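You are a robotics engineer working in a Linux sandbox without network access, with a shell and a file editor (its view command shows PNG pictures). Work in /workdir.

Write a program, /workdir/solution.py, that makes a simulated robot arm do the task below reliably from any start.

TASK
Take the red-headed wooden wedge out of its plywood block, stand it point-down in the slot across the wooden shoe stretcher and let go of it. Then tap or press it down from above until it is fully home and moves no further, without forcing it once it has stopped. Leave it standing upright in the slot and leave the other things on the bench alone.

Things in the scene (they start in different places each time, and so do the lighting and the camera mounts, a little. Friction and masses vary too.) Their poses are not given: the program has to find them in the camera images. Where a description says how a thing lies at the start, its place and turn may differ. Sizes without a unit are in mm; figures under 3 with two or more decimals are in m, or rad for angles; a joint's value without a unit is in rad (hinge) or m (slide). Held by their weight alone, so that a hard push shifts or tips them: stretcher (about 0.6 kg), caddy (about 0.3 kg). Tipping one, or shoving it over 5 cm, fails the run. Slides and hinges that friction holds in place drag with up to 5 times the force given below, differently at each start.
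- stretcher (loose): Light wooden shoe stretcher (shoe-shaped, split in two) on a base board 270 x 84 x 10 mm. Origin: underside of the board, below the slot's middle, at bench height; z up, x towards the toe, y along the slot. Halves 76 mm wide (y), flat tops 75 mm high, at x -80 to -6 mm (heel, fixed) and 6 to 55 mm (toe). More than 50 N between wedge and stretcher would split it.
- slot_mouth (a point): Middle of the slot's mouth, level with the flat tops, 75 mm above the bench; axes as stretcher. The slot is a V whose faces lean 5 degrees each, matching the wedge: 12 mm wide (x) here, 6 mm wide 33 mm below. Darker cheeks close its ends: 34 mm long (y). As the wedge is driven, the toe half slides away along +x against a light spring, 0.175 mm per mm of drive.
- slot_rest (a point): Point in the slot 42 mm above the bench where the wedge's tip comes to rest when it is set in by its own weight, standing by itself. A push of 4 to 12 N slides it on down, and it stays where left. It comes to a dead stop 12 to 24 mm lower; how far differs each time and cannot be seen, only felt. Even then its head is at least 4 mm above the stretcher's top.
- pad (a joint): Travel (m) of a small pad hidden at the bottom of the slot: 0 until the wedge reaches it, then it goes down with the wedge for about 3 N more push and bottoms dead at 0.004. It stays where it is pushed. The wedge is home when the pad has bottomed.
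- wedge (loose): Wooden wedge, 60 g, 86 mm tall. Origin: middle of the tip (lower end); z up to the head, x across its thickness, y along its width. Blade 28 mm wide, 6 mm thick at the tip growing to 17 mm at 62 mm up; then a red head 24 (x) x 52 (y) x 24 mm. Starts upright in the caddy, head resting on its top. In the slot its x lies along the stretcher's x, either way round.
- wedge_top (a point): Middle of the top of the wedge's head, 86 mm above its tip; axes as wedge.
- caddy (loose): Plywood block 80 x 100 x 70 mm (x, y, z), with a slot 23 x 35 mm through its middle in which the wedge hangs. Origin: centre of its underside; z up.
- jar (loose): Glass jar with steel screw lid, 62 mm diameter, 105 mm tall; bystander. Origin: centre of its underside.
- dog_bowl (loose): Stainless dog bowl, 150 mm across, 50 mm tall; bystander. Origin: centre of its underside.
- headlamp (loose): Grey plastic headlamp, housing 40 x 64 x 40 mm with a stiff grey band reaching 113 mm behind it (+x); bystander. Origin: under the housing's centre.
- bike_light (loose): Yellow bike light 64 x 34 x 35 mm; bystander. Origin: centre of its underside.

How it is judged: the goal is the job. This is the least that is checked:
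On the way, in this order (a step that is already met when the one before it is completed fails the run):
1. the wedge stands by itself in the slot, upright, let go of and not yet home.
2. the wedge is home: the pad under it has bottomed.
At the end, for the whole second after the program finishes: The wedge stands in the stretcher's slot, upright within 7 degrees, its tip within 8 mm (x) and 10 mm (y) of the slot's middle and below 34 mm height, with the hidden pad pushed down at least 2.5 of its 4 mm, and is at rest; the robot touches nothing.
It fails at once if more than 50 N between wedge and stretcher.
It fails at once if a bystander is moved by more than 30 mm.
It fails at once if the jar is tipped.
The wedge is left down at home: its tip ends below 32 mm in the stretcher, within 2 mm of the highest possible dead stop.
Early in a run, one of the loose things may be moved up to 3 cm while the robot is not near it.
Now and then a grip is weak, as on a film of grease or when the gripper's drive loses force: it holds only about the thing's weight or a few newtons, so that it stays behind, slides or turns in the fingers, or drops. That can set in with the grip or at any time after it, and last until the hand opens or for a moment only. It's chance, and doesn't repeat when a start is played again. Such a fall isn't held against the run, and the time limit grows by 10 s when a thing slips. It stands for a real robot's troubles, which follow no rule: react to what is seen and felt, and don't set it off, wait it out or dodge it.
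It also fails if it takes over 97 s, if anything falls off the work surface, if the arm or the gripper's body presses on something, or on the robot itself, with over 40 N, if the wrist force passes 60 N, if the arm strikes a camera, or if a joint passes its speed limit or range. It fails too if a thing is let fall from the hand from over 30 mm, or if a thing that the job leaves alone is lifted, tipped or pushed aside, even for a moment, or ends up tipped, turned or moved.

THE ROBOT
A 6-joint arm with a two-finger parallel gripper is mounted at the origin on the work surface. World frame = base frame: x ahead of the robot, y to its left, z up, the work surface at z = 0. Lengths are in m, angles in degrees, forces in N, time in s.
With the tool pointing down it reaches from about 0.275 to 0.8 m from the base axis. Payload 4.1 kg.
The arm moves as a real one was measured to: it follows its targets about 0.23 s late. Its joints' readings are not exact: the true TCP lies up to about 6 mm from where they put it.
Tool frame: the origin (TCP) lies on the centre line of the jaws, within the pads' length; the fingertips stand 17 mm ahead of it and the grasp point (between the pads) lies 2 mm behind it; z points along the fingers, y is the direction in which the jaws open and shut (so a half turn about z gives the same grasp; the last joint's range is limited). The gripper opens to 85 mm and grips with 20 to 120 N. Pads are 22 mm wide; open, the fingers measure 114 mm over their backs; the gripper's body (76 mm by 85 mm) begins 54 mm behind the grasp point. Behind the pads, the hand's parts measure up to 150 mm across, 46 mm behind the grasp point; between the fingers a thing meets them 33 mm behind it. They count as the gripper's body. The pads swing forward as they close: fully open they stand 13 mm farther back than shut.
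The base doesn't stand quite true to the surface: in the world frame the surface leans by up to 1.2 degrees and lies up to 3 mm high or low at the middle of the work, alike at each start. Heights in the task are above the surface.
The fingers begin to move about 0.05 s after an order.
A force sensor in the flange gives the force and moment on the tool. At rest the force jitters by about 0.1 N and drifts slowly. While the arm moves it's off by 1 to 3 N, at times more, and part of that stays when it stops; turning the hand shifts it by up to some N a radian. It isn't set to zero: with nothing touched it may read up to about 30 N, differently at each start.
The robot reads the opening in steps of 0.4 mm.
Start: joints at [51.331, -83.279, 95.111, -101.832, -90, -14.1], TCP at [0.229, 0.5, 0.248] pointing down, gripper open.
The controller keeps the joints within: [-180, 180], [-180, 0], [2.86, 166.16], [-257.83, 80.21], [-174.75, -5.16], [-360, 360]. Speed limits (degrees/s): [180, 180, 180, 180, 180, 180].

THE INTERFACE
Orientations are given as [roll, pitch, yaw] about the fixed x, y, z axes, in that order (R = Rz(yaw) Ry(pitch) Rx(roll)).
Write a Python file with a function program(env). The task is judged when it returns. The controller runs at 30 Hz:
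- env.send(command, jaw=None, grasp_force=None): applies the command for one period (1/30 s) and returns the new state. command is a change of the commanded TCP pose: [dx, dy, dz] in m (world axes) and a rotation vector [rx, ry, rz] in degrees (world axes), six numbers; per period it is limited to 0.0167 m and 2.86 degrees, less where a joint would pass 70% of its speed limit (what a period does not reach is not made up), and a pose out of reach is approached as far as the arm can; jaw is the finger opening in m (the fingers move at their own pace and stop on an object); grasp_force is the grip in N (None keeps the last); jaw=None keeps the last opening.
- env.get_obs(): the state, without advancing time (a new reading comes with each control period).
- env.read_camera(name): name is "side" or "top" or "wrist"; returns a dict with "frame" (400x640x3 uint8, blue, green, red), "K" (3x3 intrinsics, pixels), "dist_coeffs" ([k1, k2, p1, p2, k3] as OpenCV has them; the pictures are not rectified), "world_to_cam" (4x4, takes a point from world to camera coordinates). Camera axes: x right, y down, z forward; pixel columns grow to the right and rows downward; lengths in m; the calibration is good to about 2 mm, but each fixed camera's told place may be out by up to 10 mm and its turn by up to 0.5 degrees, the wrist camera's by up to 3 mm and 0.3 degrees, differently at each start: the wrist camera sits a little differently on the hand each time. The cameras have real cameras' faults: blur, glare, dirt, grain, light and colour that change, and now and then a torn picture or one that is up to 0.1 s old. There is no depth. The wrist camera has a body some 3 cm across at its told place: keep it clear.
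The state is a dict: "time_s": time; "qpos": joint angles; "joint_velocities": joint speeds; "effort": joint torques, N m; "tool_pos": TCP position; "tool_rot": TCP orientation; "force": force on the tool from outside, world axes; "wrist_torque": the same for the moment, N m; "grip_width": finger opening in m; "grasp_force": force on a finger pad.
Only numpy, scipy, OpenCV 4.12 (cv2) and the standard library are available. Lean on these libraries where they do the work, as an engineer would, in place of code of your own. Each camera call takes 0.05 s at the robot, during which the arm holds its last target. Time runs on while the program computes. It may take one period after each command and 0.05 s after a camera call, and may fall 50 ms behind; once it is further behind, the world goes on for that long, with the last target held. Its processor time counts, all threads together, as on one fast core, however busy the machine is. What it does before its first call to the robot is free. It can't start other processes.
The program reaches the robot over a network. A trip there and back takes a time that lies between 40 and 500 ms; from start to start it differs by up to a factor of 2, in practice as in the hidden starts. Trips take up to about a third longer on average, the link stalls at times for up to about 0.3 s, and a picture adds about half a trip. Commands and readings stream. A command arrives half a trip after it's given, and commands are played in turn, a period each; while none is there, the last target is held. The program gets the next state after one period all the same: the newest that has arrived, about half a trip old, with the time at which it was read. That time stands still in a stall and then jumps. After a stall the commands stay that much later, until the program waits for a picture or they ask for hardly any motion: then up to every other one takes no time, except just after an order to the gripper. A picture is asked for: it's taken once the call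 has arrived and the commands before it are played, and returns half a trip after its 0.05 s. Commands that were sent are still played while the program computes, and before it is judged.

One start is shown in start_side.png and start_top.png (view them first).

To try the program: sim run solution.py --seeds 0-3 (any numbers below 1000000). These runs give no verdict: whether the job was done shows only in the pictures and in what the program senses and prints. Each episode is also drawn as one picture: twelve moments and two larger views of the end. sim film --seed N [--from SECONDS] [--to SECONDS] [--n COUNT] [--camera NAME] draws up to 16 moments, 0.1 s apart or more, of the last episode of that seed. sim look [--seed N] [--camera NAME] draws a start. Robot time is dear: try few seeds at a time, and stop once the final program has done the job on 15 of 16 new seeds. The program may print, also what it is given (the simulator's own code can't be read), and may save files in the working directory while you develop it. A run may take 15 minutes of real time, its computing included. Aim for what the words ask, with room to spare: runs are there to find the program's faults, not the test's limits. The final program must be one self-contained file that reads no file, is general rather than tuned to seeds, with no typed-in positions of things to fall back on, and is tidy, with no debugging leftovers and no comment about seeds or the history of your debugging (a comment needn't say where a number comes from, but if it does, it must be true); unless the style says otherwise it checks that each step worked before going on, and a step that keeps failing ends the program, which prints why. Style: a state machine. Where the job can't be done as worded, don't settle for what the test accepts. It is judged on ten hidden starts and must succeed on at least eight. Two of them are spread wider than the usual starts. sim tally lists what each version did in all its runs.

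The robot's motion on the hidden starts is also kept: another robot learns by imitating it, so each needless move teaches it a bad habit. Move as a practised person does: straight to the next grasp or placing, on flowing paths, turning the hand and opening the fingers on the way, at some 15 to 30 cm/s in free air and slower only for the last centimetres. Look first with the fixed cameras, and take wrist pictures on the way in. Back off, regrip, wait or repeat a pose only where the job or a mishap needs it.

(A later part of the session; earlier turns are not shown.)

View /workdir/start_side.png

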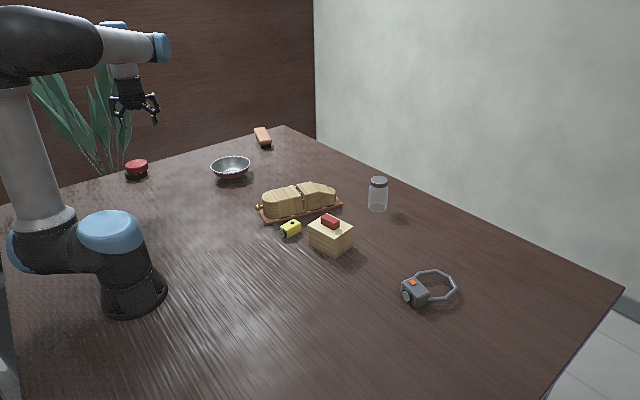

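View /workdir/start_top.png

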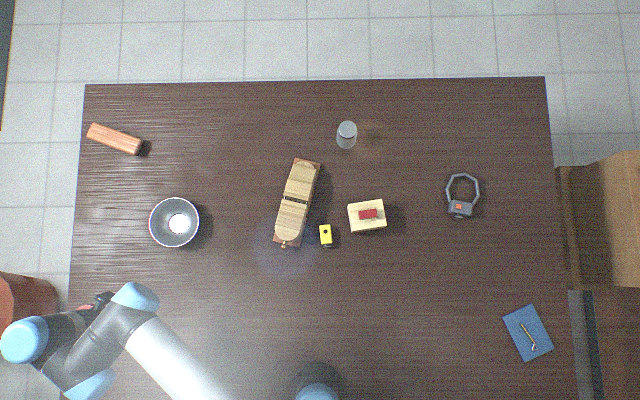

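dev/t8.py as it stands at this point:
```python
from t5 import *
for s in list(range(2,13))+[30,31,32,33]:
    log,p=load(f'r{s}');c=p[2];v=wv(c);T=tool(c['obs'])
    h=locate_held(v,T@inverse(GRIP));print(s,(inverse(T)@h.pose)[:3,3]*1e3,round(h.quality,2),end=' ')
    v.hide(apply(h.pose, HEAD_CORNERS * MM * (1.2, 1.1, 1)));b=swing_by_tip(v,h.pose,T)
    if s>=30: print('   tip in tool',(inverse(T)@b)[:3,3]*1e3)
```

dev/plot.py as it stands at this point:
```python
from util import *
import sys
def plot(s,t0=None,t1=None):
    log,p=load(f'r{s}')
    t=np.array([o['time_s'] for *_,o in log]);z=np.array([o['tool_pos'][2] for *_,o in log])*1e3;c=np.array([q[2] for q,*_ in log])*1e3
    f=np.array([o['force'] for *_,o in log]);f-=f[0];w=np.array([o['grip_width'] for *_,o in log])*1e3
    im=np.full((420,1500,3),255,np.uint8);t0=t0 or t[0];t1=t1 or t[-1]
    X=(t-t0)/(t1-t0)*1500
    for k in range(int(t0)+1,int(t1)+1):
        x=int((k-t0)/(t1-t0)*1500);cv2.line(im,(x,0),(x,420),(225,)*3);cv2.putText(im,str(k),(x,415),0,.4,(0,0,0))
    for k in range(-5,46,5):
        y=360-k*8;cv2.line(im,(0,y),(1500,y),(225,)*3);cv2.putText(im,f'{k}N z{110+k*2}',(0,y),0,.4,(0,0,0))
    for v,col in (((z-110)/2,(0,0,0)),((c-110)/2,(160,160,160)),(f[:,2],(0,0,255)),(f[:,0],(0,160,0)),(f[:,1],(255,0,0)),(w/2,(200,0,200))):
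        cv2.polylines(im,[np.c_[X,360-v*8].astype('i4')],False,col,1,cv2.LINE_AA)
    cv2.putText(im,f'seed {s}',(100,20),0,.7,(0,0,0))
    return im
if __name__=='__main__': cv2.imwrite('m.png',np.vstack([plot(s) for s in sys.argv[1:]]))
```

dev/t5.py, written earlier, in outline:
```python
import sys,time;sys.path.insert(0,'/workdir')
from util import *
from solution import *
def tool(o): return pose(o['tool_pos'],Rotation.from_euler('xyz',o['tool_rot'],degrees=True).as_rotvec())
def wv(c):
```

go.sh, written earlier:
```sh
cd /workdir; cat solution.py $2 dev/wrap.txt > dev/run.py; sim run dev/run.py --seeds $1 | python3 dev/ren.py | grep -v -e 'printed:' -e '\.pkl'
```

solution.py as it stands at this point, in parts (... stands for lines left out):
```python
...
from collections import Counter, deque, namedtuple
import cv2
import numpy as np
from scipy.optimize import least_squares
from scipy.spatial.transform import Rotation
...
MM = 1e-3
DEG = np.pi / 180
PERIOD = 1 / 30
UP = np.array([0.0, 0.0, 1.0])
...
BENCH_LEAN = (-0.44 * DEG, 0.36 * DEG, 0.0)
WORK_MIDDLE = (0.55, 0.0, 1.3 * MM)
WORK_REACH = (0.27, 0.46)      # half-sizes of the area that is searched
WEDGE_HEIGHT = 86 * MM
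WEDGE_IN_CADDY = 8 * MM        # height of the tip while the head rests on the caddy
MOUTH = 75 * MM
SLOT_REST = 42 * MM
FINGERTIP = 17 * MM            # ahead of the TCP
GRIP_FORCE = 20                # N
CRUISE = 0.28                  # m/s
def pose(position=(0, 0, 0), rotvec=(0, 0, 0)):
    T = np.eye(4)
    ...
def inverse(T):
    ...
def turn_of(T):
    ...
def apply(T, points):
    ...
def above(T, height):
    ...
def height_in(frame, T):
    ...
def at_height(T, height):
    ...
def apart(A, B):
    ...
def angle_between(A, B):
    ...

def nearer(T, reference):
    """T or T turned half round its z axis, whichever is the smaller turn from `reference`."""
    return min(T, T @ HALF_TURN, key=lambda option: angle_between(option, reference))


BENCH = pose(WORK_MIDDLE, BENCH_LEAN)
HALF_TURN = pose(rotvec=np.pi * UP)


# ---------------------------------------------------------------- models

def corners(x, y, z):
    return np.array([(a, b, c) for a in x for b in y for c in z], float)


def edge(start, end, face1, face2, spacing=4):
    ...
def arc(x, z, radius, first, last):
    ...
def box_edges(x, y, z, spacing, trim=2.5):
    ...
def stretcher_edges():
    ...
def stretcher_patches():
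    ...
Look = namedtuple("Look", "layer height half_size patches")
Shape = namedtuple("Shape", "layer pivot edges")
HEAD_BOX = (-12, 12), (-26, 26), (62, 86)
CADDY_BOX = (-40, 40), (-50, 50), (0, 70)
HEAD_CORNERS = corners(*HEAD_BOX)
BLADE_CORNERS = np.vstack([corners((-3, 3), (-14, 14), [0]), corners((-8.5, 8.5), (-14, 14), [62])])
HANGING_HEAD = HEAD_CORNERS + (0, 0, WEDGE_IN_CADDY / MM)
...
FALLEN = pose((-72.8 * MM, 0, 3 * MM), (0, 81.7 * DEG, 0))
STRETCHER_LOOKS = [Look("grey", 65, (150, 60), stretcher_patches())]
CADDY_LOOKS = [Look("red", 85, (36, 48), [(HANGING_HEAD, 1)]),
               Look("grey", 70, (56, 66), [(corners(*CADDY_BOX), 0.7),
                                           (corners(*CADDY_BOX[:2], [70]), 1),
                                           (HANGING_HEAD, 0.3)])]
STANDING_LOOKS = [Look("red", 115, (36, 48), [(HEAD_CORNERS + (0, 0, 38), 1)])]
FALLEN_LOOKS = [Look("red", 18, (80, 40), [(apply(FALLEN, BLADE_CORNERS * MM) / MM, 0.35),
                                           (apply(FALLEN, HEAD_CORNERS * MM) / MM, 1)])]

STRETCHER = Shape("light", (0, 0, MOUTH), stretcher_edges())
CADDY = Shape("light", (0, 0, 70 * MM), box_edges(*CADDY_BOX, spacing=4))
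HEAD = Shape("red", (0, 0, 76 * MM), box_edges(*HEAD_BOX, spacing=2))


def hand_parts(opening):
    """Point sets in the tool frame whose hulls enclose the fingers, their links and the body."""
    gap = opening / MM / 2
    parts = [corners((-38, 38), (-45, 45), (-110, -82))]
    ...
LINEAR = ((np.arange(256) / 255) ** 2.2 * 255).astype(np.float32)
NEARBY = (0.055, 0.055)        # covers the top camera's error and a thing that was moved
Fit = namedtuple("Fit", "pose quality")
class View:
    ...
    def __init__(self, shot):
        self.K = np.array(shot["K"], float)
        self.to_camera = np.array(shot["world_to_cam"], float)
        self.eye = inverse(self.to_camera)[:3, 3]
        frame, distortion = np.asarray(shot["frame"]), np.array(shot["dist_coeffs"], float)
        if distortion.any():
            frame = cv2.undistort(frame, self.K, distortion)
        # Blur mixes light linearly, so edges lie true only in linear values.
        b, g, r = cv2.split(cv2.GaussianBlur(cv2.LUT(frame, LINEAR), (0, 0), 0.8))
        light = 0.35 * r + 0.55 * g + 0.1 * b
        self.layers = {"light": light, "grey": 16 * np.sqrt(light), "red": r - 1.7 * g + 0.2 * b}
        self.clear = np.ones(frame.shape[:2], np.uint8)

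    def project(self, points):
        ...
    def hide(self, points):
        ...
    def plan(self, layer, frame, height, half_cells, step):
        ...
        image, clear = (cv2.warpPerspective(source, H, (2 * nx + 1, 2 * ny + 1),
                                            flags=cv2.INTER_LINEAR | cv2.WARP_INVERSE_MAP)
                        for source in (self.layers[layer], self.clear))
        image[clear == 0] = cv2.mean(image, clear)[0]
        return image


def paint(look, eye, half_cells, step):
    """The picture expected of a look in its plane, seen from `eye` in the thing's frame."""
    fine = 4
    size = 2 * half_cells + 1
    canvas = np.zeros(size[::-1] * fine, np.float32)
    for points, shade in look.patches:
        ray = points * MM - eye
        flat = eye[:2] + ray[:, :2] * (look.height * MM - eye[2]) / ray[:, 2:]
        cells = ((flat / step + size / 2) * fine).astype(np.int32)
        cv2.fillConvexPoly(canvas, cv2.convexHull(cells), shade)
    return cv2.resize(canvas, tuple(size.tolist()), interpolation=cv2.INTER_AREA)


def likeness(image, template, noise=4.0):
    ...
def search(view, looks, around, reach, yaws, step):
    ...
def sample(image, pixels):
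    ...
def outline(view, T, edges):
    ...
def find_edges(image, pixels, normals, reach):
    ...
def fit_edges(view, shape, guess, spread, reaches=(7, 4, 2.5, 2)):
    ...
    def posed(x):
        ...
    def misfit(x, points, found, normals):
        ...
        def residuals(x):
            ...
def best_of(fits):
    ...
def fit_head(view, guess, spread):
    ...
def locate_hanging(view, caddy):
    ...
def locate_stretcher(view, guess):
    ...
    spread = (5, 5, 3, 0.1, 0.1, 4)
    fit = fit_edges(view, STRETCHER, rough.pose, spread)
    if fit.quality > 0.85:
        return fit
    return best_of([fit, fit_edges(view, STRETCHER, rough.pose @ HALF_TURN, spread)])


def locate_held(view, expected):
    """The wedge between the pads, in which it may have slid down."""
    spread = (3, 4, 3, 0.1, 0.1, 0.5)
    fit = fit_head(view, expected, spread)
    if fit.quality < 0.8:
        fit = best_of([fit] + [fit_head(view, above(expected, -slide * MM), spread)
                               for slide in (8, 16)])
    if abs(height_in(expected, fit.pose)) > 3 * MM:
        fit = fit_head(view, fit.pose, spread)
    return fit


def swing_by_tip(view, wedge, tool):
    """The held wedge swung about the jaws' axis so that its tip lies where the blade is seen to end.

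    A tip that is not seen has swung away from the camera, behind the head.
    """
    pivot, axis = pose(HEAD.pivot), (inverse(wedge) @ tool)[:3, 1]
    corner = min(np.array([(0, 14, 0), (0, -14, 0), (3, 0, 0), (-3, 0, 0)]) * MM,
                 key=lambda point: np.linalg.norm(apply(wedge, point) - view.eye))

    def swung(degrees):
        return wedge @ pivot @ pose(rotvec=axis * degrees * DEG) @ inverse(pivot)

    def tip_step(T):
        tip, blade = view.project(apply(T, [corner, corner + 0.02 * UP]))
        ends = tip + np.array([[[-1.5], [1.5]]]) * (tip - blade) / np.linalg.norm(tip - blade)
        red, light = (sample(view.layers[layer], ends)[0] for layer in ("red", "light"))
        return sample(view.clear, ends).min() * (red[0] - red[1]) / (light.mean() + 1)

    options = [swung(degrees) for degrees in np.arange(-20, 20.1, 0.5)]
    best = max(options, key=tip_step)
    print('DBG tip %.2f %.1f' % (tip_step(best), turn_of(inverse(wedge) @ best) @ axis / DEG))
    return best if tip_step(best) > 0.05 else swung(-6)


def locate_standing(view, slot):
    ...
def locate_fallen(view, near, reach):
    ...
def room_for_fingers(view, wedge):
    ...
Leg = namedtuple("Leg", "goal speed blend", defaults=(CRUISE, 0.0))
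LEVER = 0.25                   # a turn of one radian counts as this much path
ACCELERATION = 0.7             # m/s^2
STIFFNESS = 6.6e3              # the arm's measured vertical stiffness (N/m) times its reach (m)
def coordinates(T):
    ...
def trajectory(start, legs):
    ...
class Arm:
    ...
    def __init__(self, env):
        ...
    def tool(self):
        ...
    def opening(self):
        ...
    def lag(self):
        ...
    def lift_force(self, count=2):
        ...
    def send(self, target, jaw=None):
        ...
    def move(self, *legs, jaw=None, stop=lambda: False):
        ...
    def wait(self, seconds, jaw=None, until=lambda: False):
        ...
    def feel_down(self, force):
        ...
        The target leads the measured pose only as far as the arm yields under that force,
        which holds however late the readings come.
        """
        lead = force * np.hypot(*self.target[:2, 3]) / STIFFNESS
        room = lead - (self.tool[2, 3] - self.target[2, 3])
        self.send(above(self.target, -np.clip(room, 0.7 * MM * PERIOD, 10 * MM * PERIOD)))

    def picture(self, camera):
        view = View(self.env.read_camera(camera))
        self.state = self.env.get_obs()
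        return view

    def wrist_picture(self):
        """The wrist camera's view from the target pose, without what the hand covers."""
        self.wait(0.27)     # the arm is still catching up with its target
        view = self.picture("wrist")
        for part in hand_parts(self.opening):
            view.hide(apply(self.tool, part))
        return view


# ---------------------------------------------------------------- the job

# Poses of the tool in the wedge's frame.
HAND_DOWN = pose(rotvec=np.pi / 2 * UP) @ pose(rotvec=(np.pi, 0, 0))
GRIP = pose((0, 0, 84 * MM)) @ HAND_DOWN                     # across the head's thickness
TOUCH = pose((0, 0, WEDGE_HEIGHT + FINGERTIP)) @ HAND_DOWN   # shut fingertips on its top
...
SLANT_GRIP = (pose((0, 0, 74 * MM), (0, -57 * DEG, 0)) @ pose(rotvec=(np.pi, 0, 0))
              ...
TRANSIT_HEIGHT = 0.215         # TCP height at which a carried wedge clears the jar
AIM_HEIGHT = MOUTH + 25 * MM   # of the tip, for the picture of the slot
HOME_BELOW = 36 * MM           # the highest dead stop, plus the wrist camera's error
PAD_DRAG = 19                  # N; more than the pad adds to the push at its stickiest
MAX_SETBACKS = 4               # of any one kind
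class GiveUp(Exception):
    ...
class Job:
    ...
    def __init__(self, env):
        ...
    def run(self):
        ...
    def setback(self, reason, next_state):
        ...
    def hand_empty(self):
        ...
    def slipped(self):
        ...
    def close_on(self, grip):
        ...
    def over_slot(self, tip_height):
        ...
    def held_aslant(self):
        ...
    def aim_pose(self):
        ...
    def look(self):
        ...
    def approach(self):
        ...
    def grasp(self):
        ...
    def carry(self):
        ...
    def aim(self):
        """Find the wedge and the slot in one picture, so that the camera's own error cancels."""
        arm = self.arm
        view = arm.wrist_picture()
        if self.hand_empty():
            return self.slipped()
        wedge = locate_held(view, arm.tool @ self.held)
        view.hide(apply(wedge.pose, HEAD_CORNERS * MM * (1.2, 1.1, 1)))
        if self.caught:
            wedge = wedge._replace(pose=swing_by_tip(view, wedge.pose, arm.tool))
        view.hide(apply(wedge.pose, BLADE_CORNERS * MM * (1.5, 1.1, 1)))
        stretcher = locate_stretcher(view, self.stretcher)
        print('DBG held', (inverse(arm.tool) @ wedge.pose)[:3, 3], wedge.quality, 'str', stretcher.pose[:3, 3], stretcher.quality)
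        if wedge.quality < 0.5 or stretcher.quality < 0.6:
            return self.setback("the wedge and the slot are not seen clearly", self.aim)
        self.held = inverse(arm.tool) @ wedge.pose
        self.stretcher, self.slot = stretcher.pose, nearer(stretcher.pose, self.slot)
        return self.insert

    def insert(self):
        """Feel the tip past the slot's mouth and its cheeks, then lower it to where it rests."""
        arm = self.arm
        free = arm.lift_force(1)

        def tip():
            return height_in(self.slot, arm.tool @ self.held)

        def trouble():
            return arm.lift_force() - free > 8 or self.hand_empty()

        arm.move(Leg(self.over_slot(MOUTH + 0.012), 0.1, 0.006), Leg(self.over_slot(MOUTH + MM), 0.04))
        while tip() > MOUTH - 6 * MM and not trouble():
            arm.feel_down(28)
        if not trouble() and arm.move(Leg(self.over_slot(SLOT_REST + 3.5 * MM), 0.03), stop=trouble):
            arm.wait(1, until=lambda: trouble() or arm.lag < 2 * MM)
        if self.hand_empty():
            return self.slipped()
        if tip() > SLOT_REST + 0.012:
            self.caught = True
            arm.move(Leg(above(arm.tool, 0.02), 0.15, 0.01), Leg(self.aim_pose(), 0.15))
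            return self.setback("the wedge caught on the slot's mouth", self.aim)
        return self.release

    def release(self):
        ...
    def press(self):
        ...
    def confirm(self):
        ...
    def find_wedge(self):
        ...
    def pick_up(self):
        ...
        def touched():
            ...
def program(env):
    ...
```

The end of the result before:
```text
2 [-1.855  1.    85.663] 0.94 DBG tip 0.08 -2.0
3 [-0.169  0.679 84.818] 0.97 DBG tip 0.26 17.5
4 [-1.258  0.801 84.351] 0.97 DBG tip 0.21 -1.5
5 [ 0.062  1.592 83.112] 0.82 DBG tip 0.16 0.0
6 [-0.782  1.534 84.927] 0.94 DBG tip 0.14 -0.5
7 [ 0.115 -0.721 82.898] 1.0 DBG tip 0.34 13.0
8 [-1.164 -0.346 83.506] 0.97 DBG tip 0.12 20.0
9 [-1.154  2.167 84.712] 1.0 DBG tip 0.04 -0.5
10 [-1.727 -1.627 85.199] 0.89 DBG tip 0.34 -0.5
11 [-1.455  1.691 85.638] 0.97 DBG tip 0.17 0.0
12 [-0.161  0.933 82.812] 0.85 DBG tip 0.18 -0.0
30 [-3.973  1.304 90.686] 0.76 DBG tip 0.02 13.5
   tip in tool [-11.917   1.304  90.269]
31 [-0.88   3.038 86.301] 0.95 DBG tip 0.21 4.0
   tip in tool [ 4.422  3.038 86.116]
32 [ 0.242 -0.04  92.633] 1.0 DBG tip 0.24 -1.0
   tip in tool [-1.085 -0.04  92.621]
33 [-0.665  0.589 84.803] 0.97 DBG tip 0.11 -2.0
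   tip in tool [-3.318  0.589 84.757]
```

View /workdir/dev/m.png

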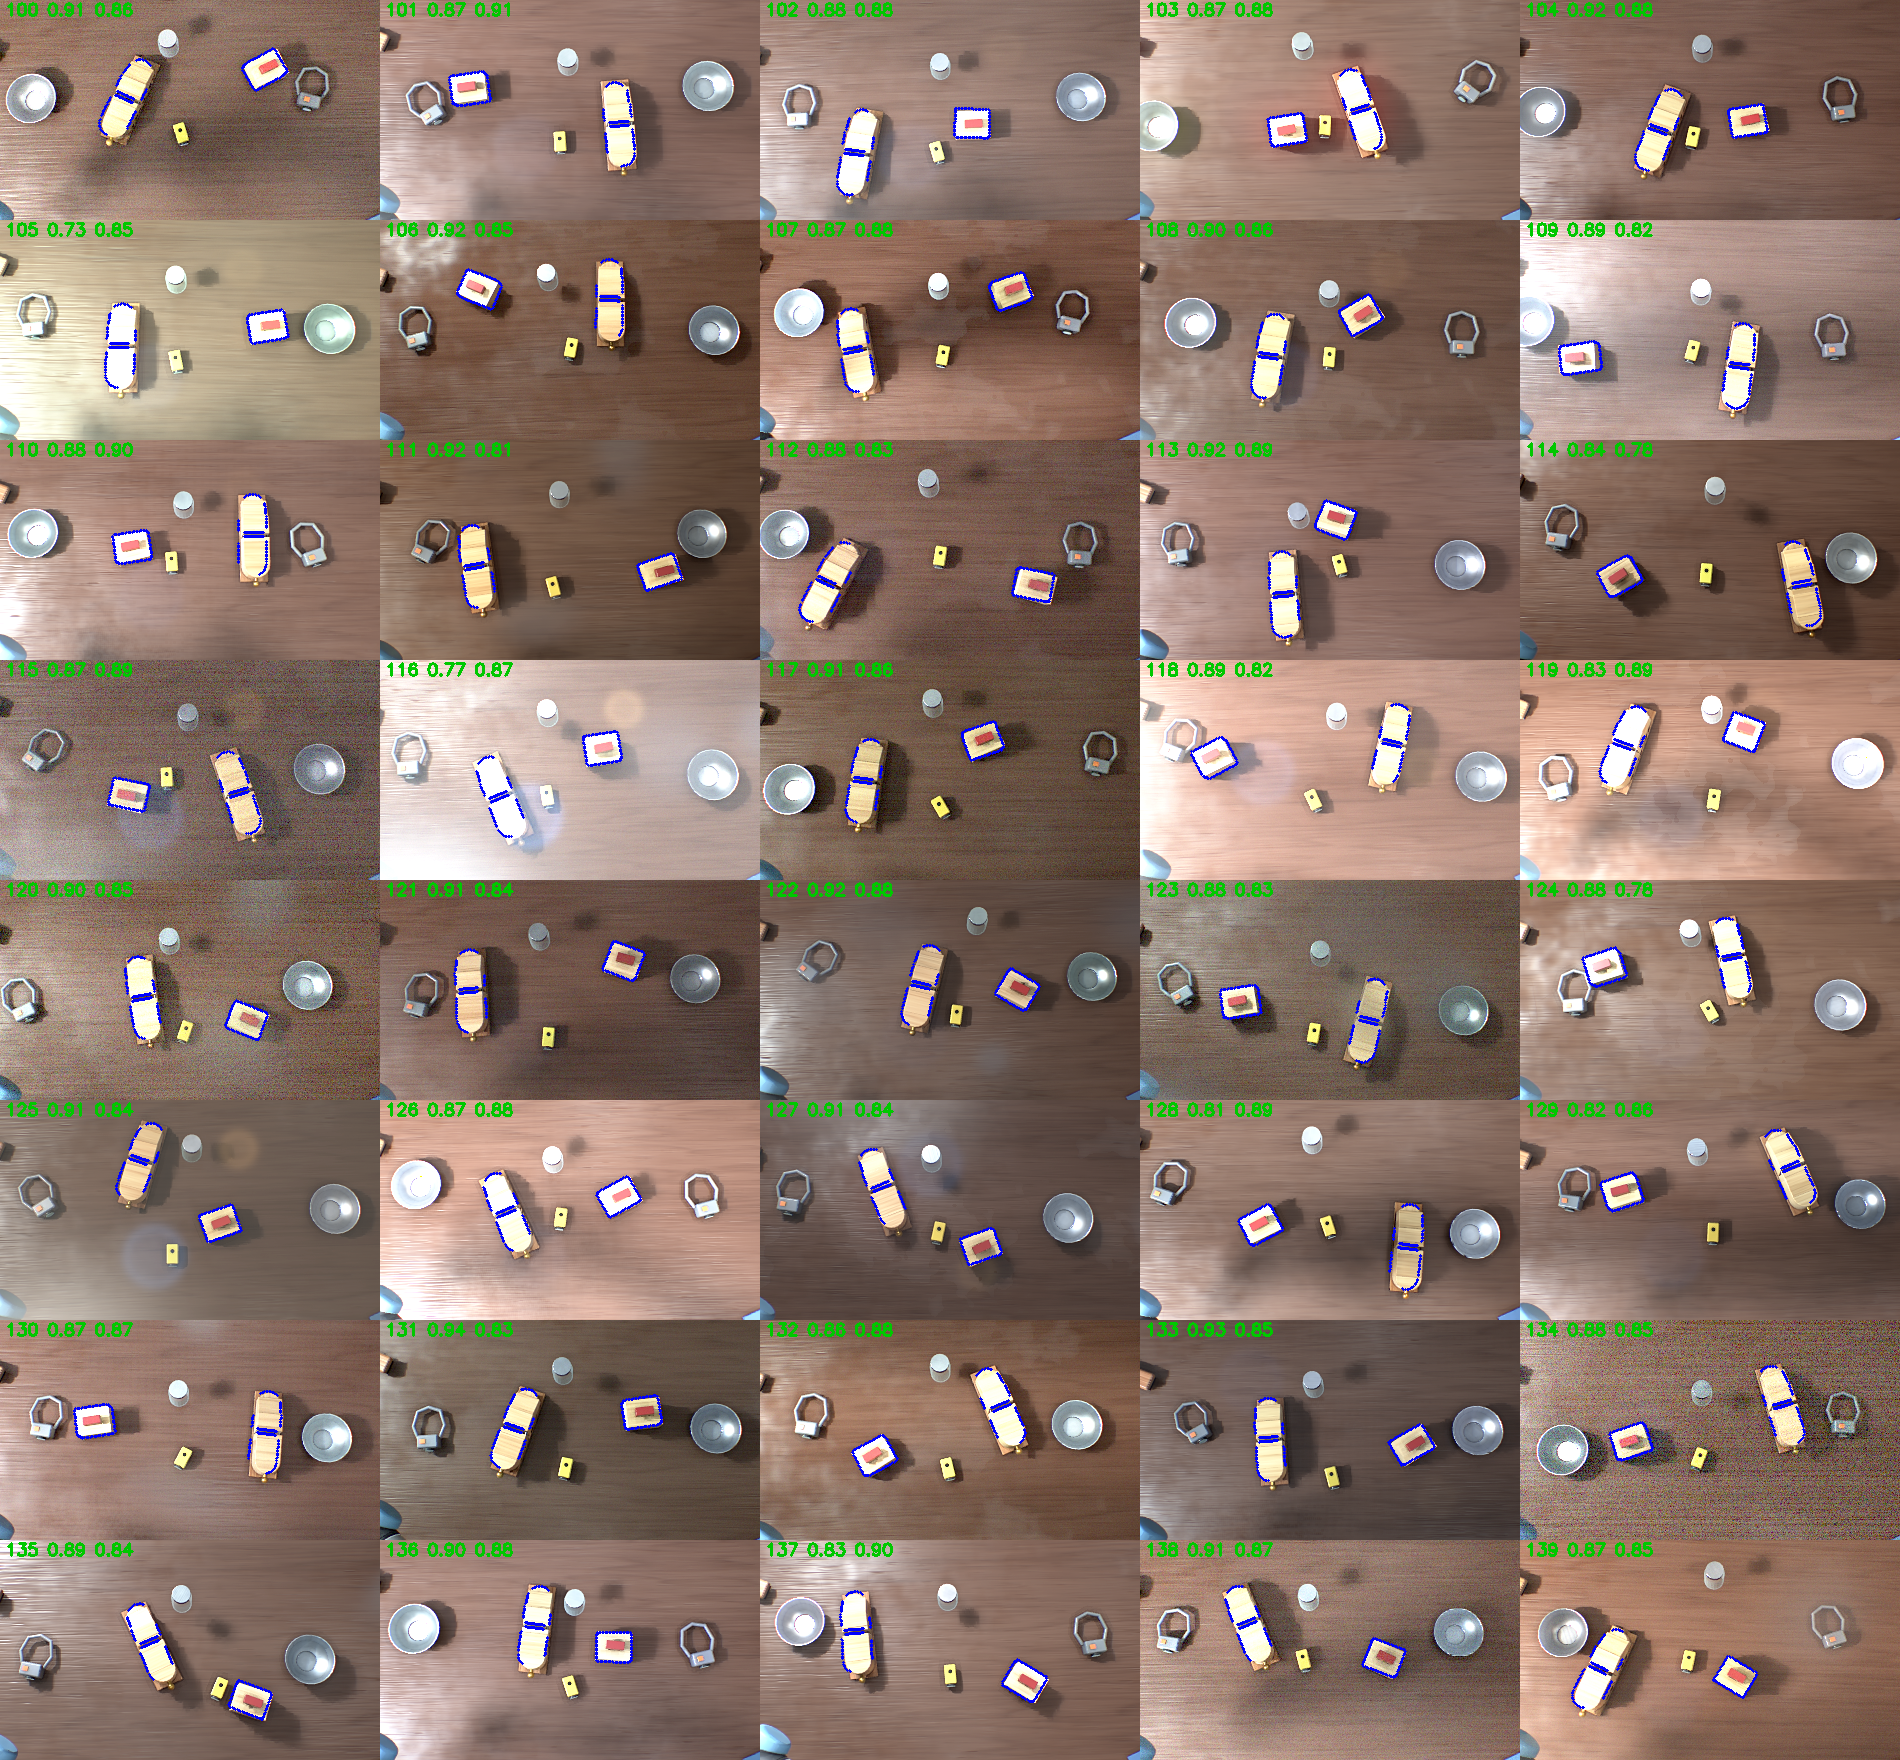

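```bash
cd /workdir; python3 - <<'E'
s=open('solution.py').read()
def rep(a,b,n=1):
    global s
    assert a in s,a
    s=s.replace(a,b,n)
rep("np.arange(-20, 20.1, 0.5)","np.arange(-10, 10.1, 0.5)")
rep("* (red[0] - red[1]) / (light.mean() + 1)","* max(red[0] - red[1], light[0] - light[1]) / (light.mean() + 1)")
rep("jaw=0.052","jaw=0.046")
rep("> 0.05 else swung(-6)","> 0.1 else swung(-6)")
open('solution.py','w').write(s)
E
cd dev; python3 t8.py; cd ..; bash dev/go.sh 30 dev/sw1.txt; bash dev/go.sh 31 dev/sw2.txt;  bash dev/go.sh 32 dev/sl.txt; bash dev/go.sh 33 dev/miss.txt; cd dev; python3 plot.py 30 31 32 33
```

View /workdir/dev/m.png

```text
2 [-1.855  1.    85.663] 0.94 DBG tip 0.38 0.5
3 [-0.169  0.679 84.818] 0.97 DBG tip 0.12 -0.5
4 [-1.258  0.801 84.351] 0.97 DBG tip 0.21 -1.5
5 [ 0.062  1.592 83.112] 0.82 DBG tip 0.16 0.0
6 [-0.782  1.534 84.927] 0.94 DBG tip 0.14 -0.5
7 [ 0.115 -0.721 82.898] 1.0 DBG tip 0.14 -1.0
8 [-1.164 -0.346 83.506] 0.97 DBG tip 0.11 -0.0
9 [-1.154  2.167 84.712] 1.0 DBG tip 0.04 -0.5
10 [-1.727 -1.627 85.199] 0.89 DBG tip 0.34 -0.5
11 [-1.455  1.691 85.638] 0.97 DBG tip 0.17 0.0
12 [-0.161  0.933 82.812] 0.85 DBG tip 0.18 -0.0
30 [-3.973  1.304 90.686] 0.76 DBG tip 0.07 0.5
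   tip in tool [-11.917   1.304  90.269]
31 [-0.88   3.038 86.301] 0.95 DBG tip 0.21 4.0
   tip in tool [ 4.422  3.038 86.116]
32 [ 0.242 -0.04  92.633] 1.0 DBG tip 0.24 -1.0
   tip in tool [-1.085 -0.04  92.621]
33 [-0.665  0.589 84.803] 0.97 DBG tip 1.13 1.0
   tip in tool [ 0.661  0.589 84.792]
seed 30: stopped at 13.76 s: the force at the wrist passed 60 N (13.76 s, 0.3 s of it while the program computed)
  peaks (forces smoothed over 0.04 s; joint_speed as a share of its limit): {'wrist_N': 60.44, 'joint_speed': 0.23}
    DBG look 0.8407507 0.88814527
    DBG block 0.84 1.00
    DBG wedge [ 0.49989623 -0.25644838  0.01194191] 0.9878048780487805
    DBG held [-0.00496532  0.00112546  0.09009253] 0.696969696969697 str [ 6.47010349e-01  1.17104517e-01 -1.51022148e-04] 0.9166666666666666
seed 30 drawn, picture: /workdir/pics/film_44_30.png
1 run
seed 31: ran (26.25 s, 0.28 s of it while the program computed)
  peaks (forces smoothed over 0.04 s; joint_speed as a share of its limit): {'wrist_N': 25.86, 'joint_speed': 0.2}
    DBG look 0.9033031 0.8950603
    DBG block 0.84 1.00
    DBG wedge [0.60664794 0.21268654 0.00857807] 1.0
    DBG held [-0.00090232  0.00306945  0.08655509] 0.918918918918919 str [ 0.55688924 -0.19496965  0.00183926] 0.9558823529411765
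    At 11.1 s the wedge caught on the slot's mouth.
    DBG tip 0.84 6.0
    DBG held [0.00599208 0.00313271 0.09062175] 0.9714285714285714 str [ 0.55720616 -0.19488285  0.00321774] 0.967741935483871
    DBG stand [-0.00033787 -0.00044016  0.03646305] 1.0
    DBG press 0.0225746238434182 23.645456811317874 23.066772972882514 r 0.5904566728471524
    The wedge stopped dead under 24 N, its tip 23 mm above the bench.
    DBG end [-0.000139    0.00360936  0.03558903] 1.0
    It stands in the slot: done.
seed 31 drawn, picture: /workdir/pics/film_45_31.png
1 run
seed 32: ran (23.08 s, 0.11 s of it while the program computed)
  peaks (forces smoothed over 0.04 s; joint_speed as a share of its limit): {'wrist_N': 26.57, 'joint_speed': 0.3}
    DBG look 0.84398806 0.8879184
    DBG block 0.82 0.99
    DBG wedge [0.51558529 0.3125997  0.00939546] 0.975609756097561
    DBG held [ 1.23981136e-04 -4.54387306e-06  9.31023087e-02] 1.0 str [ 0.5230842  -0.0851765   0.00332516] 0.946236559139785
    DBG stand [ 0.00039642 -0.00174652  0.03835357] 1.0
    DBG press 0.026108213321753684 23.558688897237364 23.046928984301562 r 0.5312144100645537
    The wedge stopped dead under 24 N, its tip 26 mm above the bench.
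    DBG end [0.00089048 0.00073766 0.03564871] 1.0
    It stands in the slot: done.
seed 32 drawn, picture: /workdir/pics/film_46_32.png
1 run
seed 33: ran (25.48 s, 0.23 s of it while the program computed)
  peaks (forces smoothed over 0.04 s; joint_speed as a share of its limit): {'wrist_N': 25.46, 'joint_speed': 0.28}
    DBG look 0.9153048 0.9235108
    DBG block 0.87 0.99
    DBG wedge [0.582608   0.24688595 0.00797202] 1.0
    DBG held [-9.94062427e-05  4.76893370e-04  8.42520079e-02] 0.9411764705882353 str [ 0.60203542 -0.17832485  0.0013842 ] 0.992
    At 10.4 s the wedge caught on the slot's mouth.
    DBG tip 0.17 -1.0
    DBG held [-0.00208268  0.00089477  0.08847002] 0.9428571428571428 str [ 0.60177098 -0.17836234  0.00136654] 0.9504132231404959
    DBG stand [ 0.00070993 -0.00081735  0.03602376] 0.926829268292683
    DBG press 0.022810524807031538 22.922653195037572 22.808714907884458 r 0.6286108102543382
    The wedge stopped dead under 23 N, its tip 23 mm above the bench.
    DBG end [0.00039462 0.00387936 0.03424853] 1.0
    It stands in the slot: done.
seed 33 drawn, picture: /workdir/pics/film_47_33.png
1 run
```

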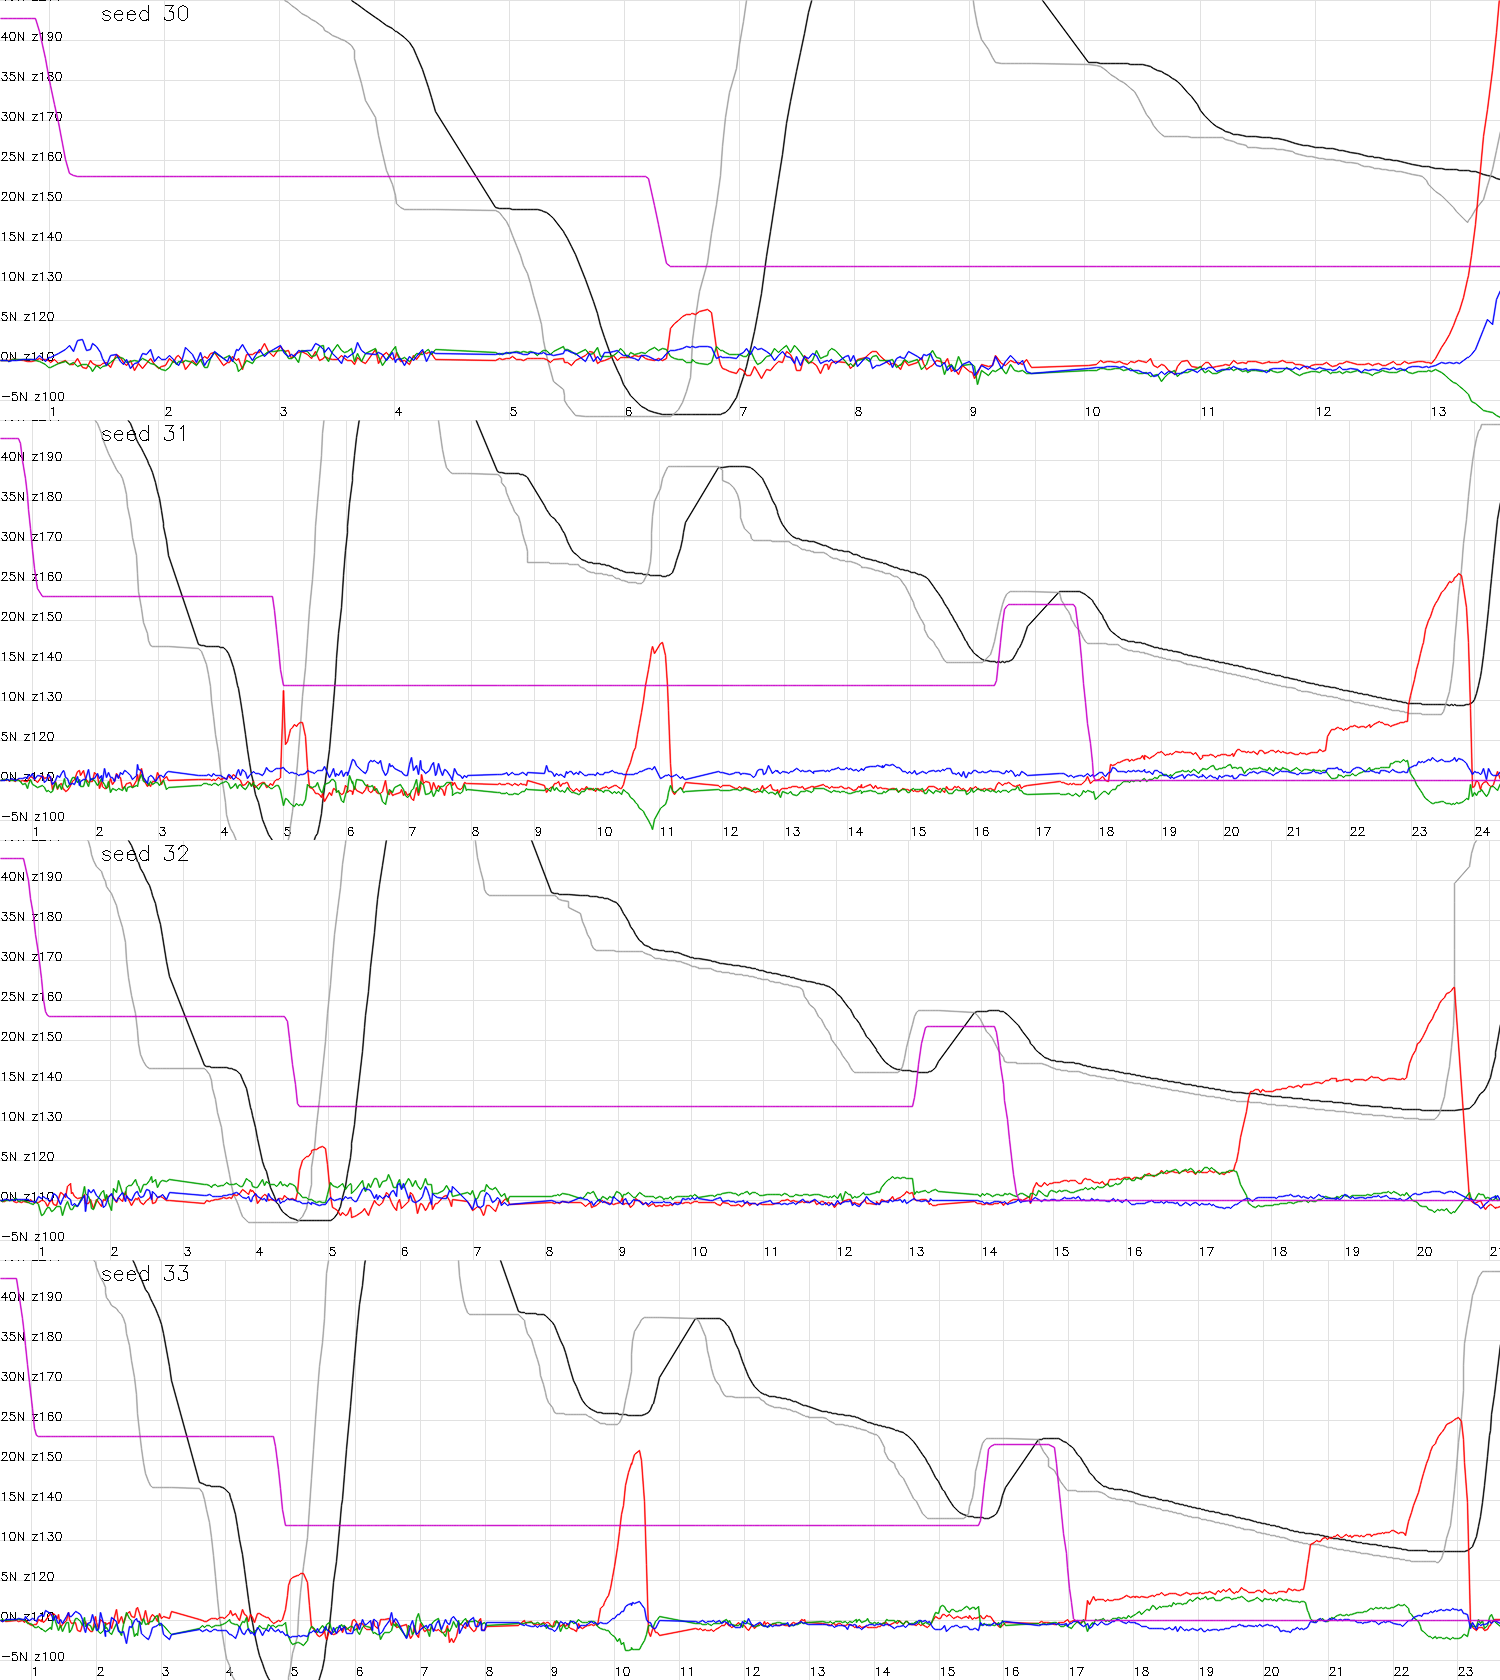

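```bash
cd /workdir/dev; cat > t10.py <<'E'
from t5 import *
import solution
items=[(s,2) for s in list(range(2,13))+[30,31,32,33]]+[(31,3),(33,3)]
ims=[];R={}
for s,i in items:
    log,p=load(f'r{s}');c=p[i];v=wv(c);T=tool(c['obs']);out=[]
    b,g,r=cv2.split(cv2.GaussianBlur(cv2.LUT(c['frame'],LINEAR),(0,0),.8));red=v.layers['red'];L=v.layers['light']
    v.layers['a']=red;v.layers['b']=60*red/(r+g+b+4);v.layers['c']=8*red/np.sqrt(r+g+b+2);v.layers['d']=30*np.log((r+1)/(g+1))
    fits=[]
    for k in 'abcd':
        f=fit_edges(v,HEAD._replace(layer=k),T@inverse(GRIP),(3,4,4,.1,.1,.5));q=(inverse(T)@f.pose)[:3,3]*1e3;out.append('%5.1f %5.1f %5.1f q%.2f'%(*q,f.quality));fits.append(f)
    print('%3d'%s,' | '.join(out))
    if s in (5,6,30,31,33):
        z=cv2.cvtColor(cv2.resize(np.clip(v.layers['b'][185:310,318:370]*4+60,0,255).astype('u1'),None,fx=4,fy=4,interpolation=cv2.INTER_CUBIC),cv2.COLOR_GRAY2BGR)
        ims.append(np.hstack([draw(c,v,[(fits[0].pose,HEAD)],(318,185,370,310),4),z]))
cv2.imwrite('m.png',grid(ims,4))
E
python3 t10.py
```

View /workdir/dev/m.png

```text
  2  -1.9   1.0  85.7 q0.94 |  -2.3   0.8  85.8 q1.00 |  -2.1   0.9  85.8 q1.00 |  -2.6   0.9  86.2 q1.00
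  3  -0.2   0.7  84.9 q0.97 |  -0.7   0.5  85.4 q0.82 |  -0.4   0.6  85.0 q1.00 |  -1.8   0.7  86.7 q0.91
  4  -1.3   0.8  84.4 q0.97 |  -3.6   1.8  89.1 q1.00 |  -2.6   1.4  86.9 q1.00 |  -4.6   1.8  90.6 q1.00
  5   0.1   1.6  82.9 q0.82 |  -2.5   1.8  86.6 q1.00 |  -1.6   1.7  85.3 q0.97 |  -3.1   1.8  87.4 q0.91
  6  -0.8   1.5  84.9 q0.91 |  -2.9   2.3  88.3 q0.97 |  -2.2   2.0  86.9 q1.00 |  -3.2   2.4  88.8 q0.97
  7   0.2  -0.8  82.8 q0.97 |  -1.7  -0.7  86.1 q0.86 |  -0.8  -0.7  84.6 q0.97 |  -2.3  -0.6  86.9 q0.83
  8  -1.1  -0.4  83.5 q0.97 |  -1.1  -1.0  80.9 q0.78 |  -1.4  -0.5  83.1 q1.00 |  -1.8  -0.9  81.8 q0.81
  9  -1.2   2.2  84.8 q1.00 |  -2.2   2.2  86.8 q0.91 |  -1.7   2.1  85.9 q1.00 |  -2.3   2.2  86.9 q0.88
 10  -1.8  -1.6  85.3 q0.94 |  -3.3  -0.9  86.3 q0.64 |  -2.8  -1.1  86.2 q1.00 |  -4.2  -1.0  87.8 q0.74
 11  -1.6   1.7  85.9 q0.97 |  -1.6   0.6  84.2 q0.97 |  -1.9   1.7  85.7 q1.00 |  -2.1   0.7  85.1 q0.97
 12  -0.1   0.9  82.7 q0.85 |  -1.4   0.2  84.8 q0.91 |  -1.0   0.7  84.1 q1.00 |  -2.4   0.4  86.2 q0.91
 30  -3.0   0.4  85.0 q0.67 |  -4.1   1.0  86.6 q0.79 |  -3.6   0.9  85.8 q0.76 |  -4.8   0.7  87.7 q0.79
 31  -1.0   3.1  86.7 q0.95 |  -0.8   2.8  84.5 q0.86 |  -1.1   3.1  86.0 q0.97 |  -1.4   3.0  85.7 q0.95
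 32   0.5  -0.1  92.5 q1.00 |   0.6   0.6  90.4 q0.89 |   0.4   0.3  91.9 q1.00 |  -0.6   0.6  92.3 q0.92
 33  -0.1   0.5  84.3 q0.94 |  -2.2   0.5  87.5 q0.80 |  -1.6   0.6  86.5 q1.00 |  -3.2   0.5  88.8 q0.83
 31  -1.4   3.0  90.3 q0.97 |  -0.7   2.4  87.5 q0.77 |  -1.1   2.8  89.1 q0.89 |  -1.4   2.7  88.8 q0.74
 33  -0.5   0.8  88.1 q0.94 |  -2.3   0.1  90.7 q0.86 |  -1.9   0.8  90.1 q1.00 |  -3.3   0.5  92.4 q0.83
```

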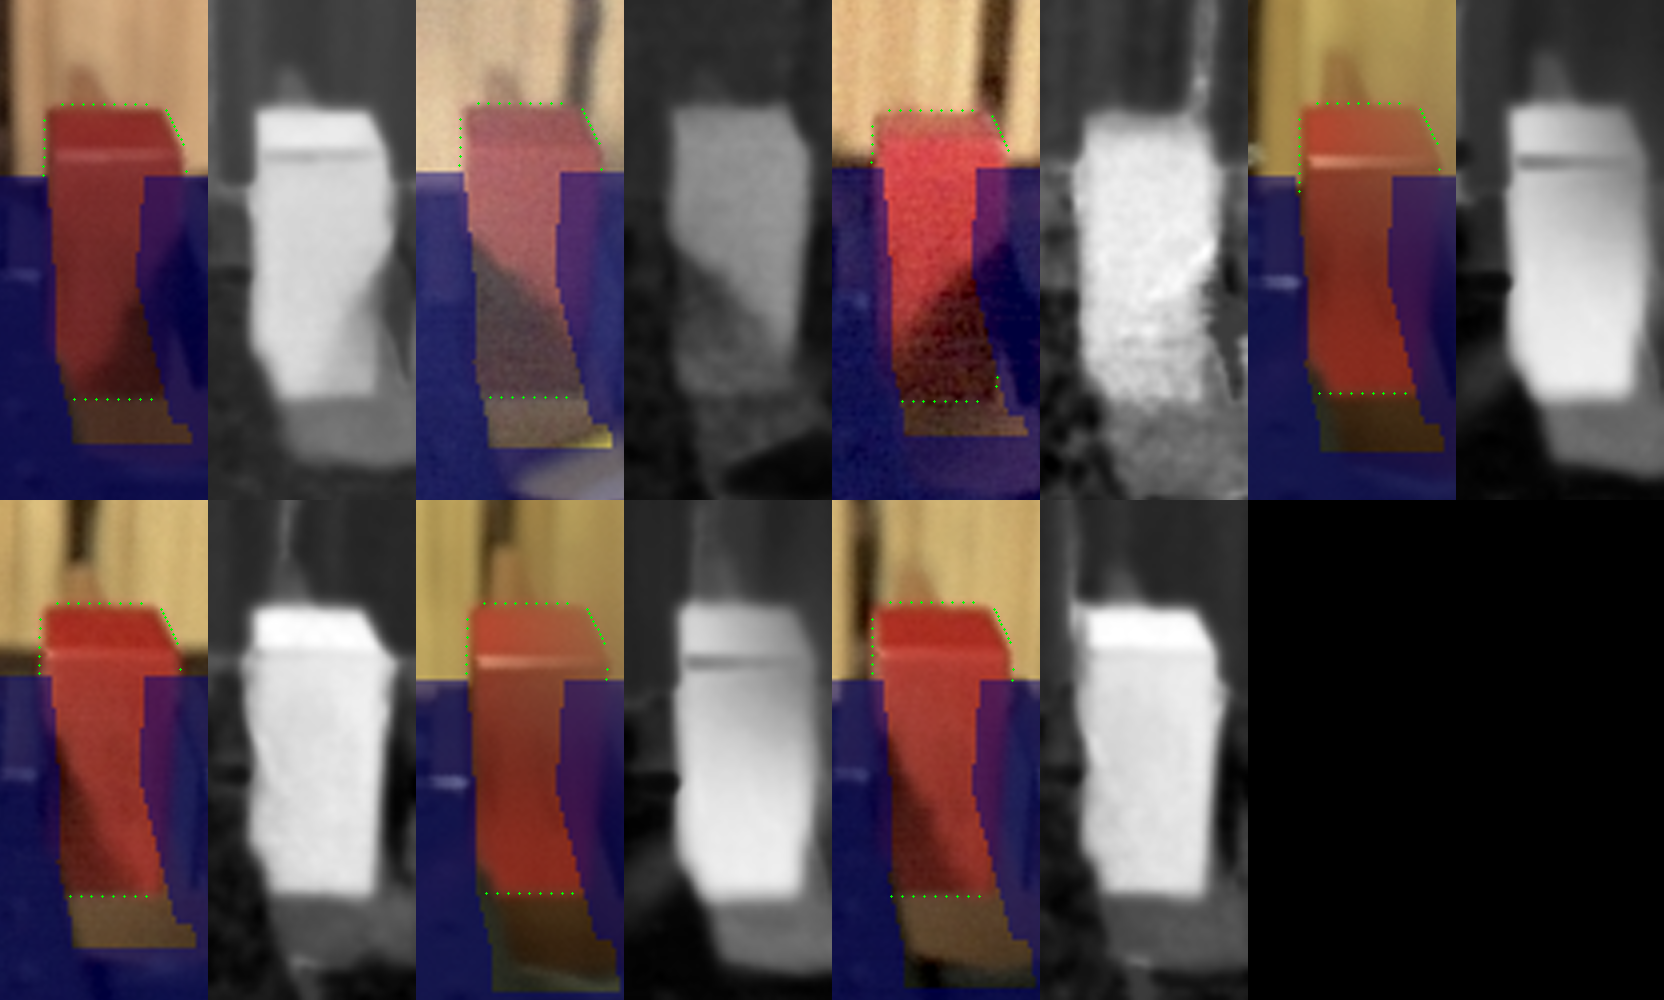

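```bash
cd /workdir/dev; python3 - <<'E'
from t5 import *
np.set_printoptions(precision=4)
M=[inverse(tool(load(f'g{s}')['obs']))@inverse(load(f'g{s}')['wrist']['world_to_cam']) for s in range(16)]
print(np.mean(M,0),np.std(M,0).max(),Rotation.from_matrix(np.mean(M,0)[:3,:3]).as_euler('ZXY',degrees=True))
E
cd ..; python3 - <<'E'
s=open('solution.py').read()
def rep(a,b,n=1):
    global s
    assert a in s,a
    s=s.replace(a,b,n)
def between(a,b,new):
    global s
    i=s.index(a);j=s.index(b,i) if b else len(s)
    s=s[:i]+new+s[j:]
rep('''        light = 0.35 * r + 0.55 * g + 0.1 * b
        self.layers = {"light": light, "grey": 16 * np.sqrt(light), "red": r - 1.7 * g + 0.2 * b}
''','''        light, red = 0.35 * r + 0.55 * g + 0.1 * b, r - 1.7 * g + 0.2 * b
        self.layers = {"light": light, "red": red, "grey": 16 * np.sqrt(light),
                       "tint": 8 * red / np.sqrt(r + g + b + 2)}    # redness that shadows dim less
''')
rep('HEAD = Shape("red"','HEAD = Shape("tint"')
between('def locate_held','def swing_by_tip','''def locate_held(view, expected):
    """The wedge between the pads: at the expected height, unless it has clearly slid down."""
    spread = (3, 4, 3, 0.1, 0.1, 0.5)
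    rough = fit_head(view, expected, spread)
    if rough.quality < 0.85:
        lower = best_of(fit_head(view, above(expected, -slide * MM), spread) for slide in (8, 16))
        rough = lower if lower.quality > 0.9 else rough
    if abs(height_in(expected, rough.pose)) > 4.5 * MM:
        expected = fit_head(view, rough.pose, spread).pose
    fine = fit_edges(view, HEAD._replace(layer="red"), expected, (3, 4, 1, 0.1, 0.1, 0.5))
    return Fit(fine.pose, rough.quality)


''')
between('    def picture(self','# ------','''    def picture(self, camera):
        view = View(self.env.read_camera(camera))
        self.state = self.env.get_obs()
        return view

    def wrist_picture(self):
        """The wrist camera's view from the target pose, without what the hand covers."""
        self.wait(0.27)     # the arm is still catching up with its target
        view = self.picture("wrist")
        for part in hand_parts(self.opening):
            view.hide(apply(tool_of(view), part))
        return view


''')
rep('''def paint(look''','''def tool_of(view):
    """Where the tool was when a wrist picture was taken."""
    return inverse(WRIST_CAMERA @ view.to_camera)


def paint(look''')
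rep('''HALF_TURN = pose(rotvec=np.pi * UP)
''','''HALF_TURN = pose(rotvec=np.pi * UP)
WRIST_CAMERA = (pose((80.9 * MM, -15 * MM, -125 * MM), np.pi / 2 * UP)     # its mount on the tool
                @ pose(rotvec=(-18.33 * DEG, 0, 0)))
''')
rep('''        wedge = locate_held(view, arm.tool @ self.held)''','''        tool = tool_of(view)
        wedge = locate_held(view, tool @ self.held)''')
rep("swing_by_tip(view, wedge.pose, arm.tool)","swing_by_tip(view, wedge.pose, tool)")
rep("(inverse(arm.tool) @ wedge.pose)[:3, 3]","(inverse(tool) @ wedge.pose)[:3, 3]")
rep("self.held = inverse(arm.tool) @ wedge.pose","self.held = inverse(tool) @ wedge.pose")
rep("arm.feel_down(28)","arm.feel_down(36)")
rep("> 0.1 else swung(-6)","> 0.09 else swung(-6)")
open('solution.py','w').write(s)
E
cd dev; cat > t8.py <<'E'
from t5 import *
print(WRIST_CAMERA)
for s,i in [(s,2) for s in list(range(2,13))+[30,31,32,33]]+[(31,3),(33,3)]:
    log,p=load(f'r{s}');c=p[i];v=wv(c);T=tool_of(v)
    h=locate_held(v,T@inverse(GRIP));print(s,(inverse(T)@h.pose)[:3,3]*1e3,round(h.quality,2),end=' ')
    v.hide(apply(h.pose, HEAD_CORNERS * MM * (1.2, 1.1, 1)));b=swing_by_tip(v,h.pose,T)
E
python3 t8.py
```

```text
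[[-0.0002 -0.9493 -0.3145  0.0809]
 [ 1.     -0.0003  0.0001 -0.015 ]
 [-0.0001 -0.3145  0.9493 -0.1249]
 [ 0.      0.      0.      1.    ]] 3.147865583673669e-05 [ 90.0159 -18.3308   0.0082]
[[ 0.    -0.949 -0.314  0.081]
 [ 1.     0.     0.    -0.015]
 [ 0.    -0.314  0.949 -0.125]
 [ 0.     0.     0.     1.   ]]
2 [ 0.386  0.479 85.108] 1.0 DBG tip 0.36 0.0
3 [ 0.371  0.382 84.517] 1.0 DBG tip 0.13 -1.5
4 [-2.136  0.7   89.257] 1.0 DBG tip 0.21 -1.0
5 [ 0.171  1.196 84.127] 1.0 DBG tip 0.16 0.0
6 [ 0.255  1.224 84.543] 1.0 DBG tip 0.15 -0.5
7 [ 0.217 -0.666 84.385] 0.97 DBG tip 0.13 -1.5
8 [ 0.311 -0.561 84.718] 1.0 DBG tip 0.11 -0.5
9 [-0.592  1.722 84.957] 0.88 DBG tip 0.05 -0.5
10 [ 0.55  -2.14  84.861] 0.97 DBG tip 0.34 -1.0
11 [ 0.133  0.899 85.206] 1.0 DBG tip 0.17 -0.5
12 [-0.317  0.664 84.173] 1.0 DBG tip 0.18 0.0
30 [-1.35   0.209 84.229] 0.76 DBG tip 0.07 -4.0
31 [ 0.175  2.519 85.385] 0.97 DBG tip 0.23 3.0
32 [-0.807 -0.008 97.477] 1.0 DBG tip 0.24 -1.0
33 [ 0.322  0.366 84.838] 1.0 DBG tip 1.09 1.0
31 [ 0.107  2.503 85.315] 0.91 DBG tip 0.86 5.0
33 [ 0.311  0.453 84.888] 1.0 DBG tip 0.17 -1.5
```

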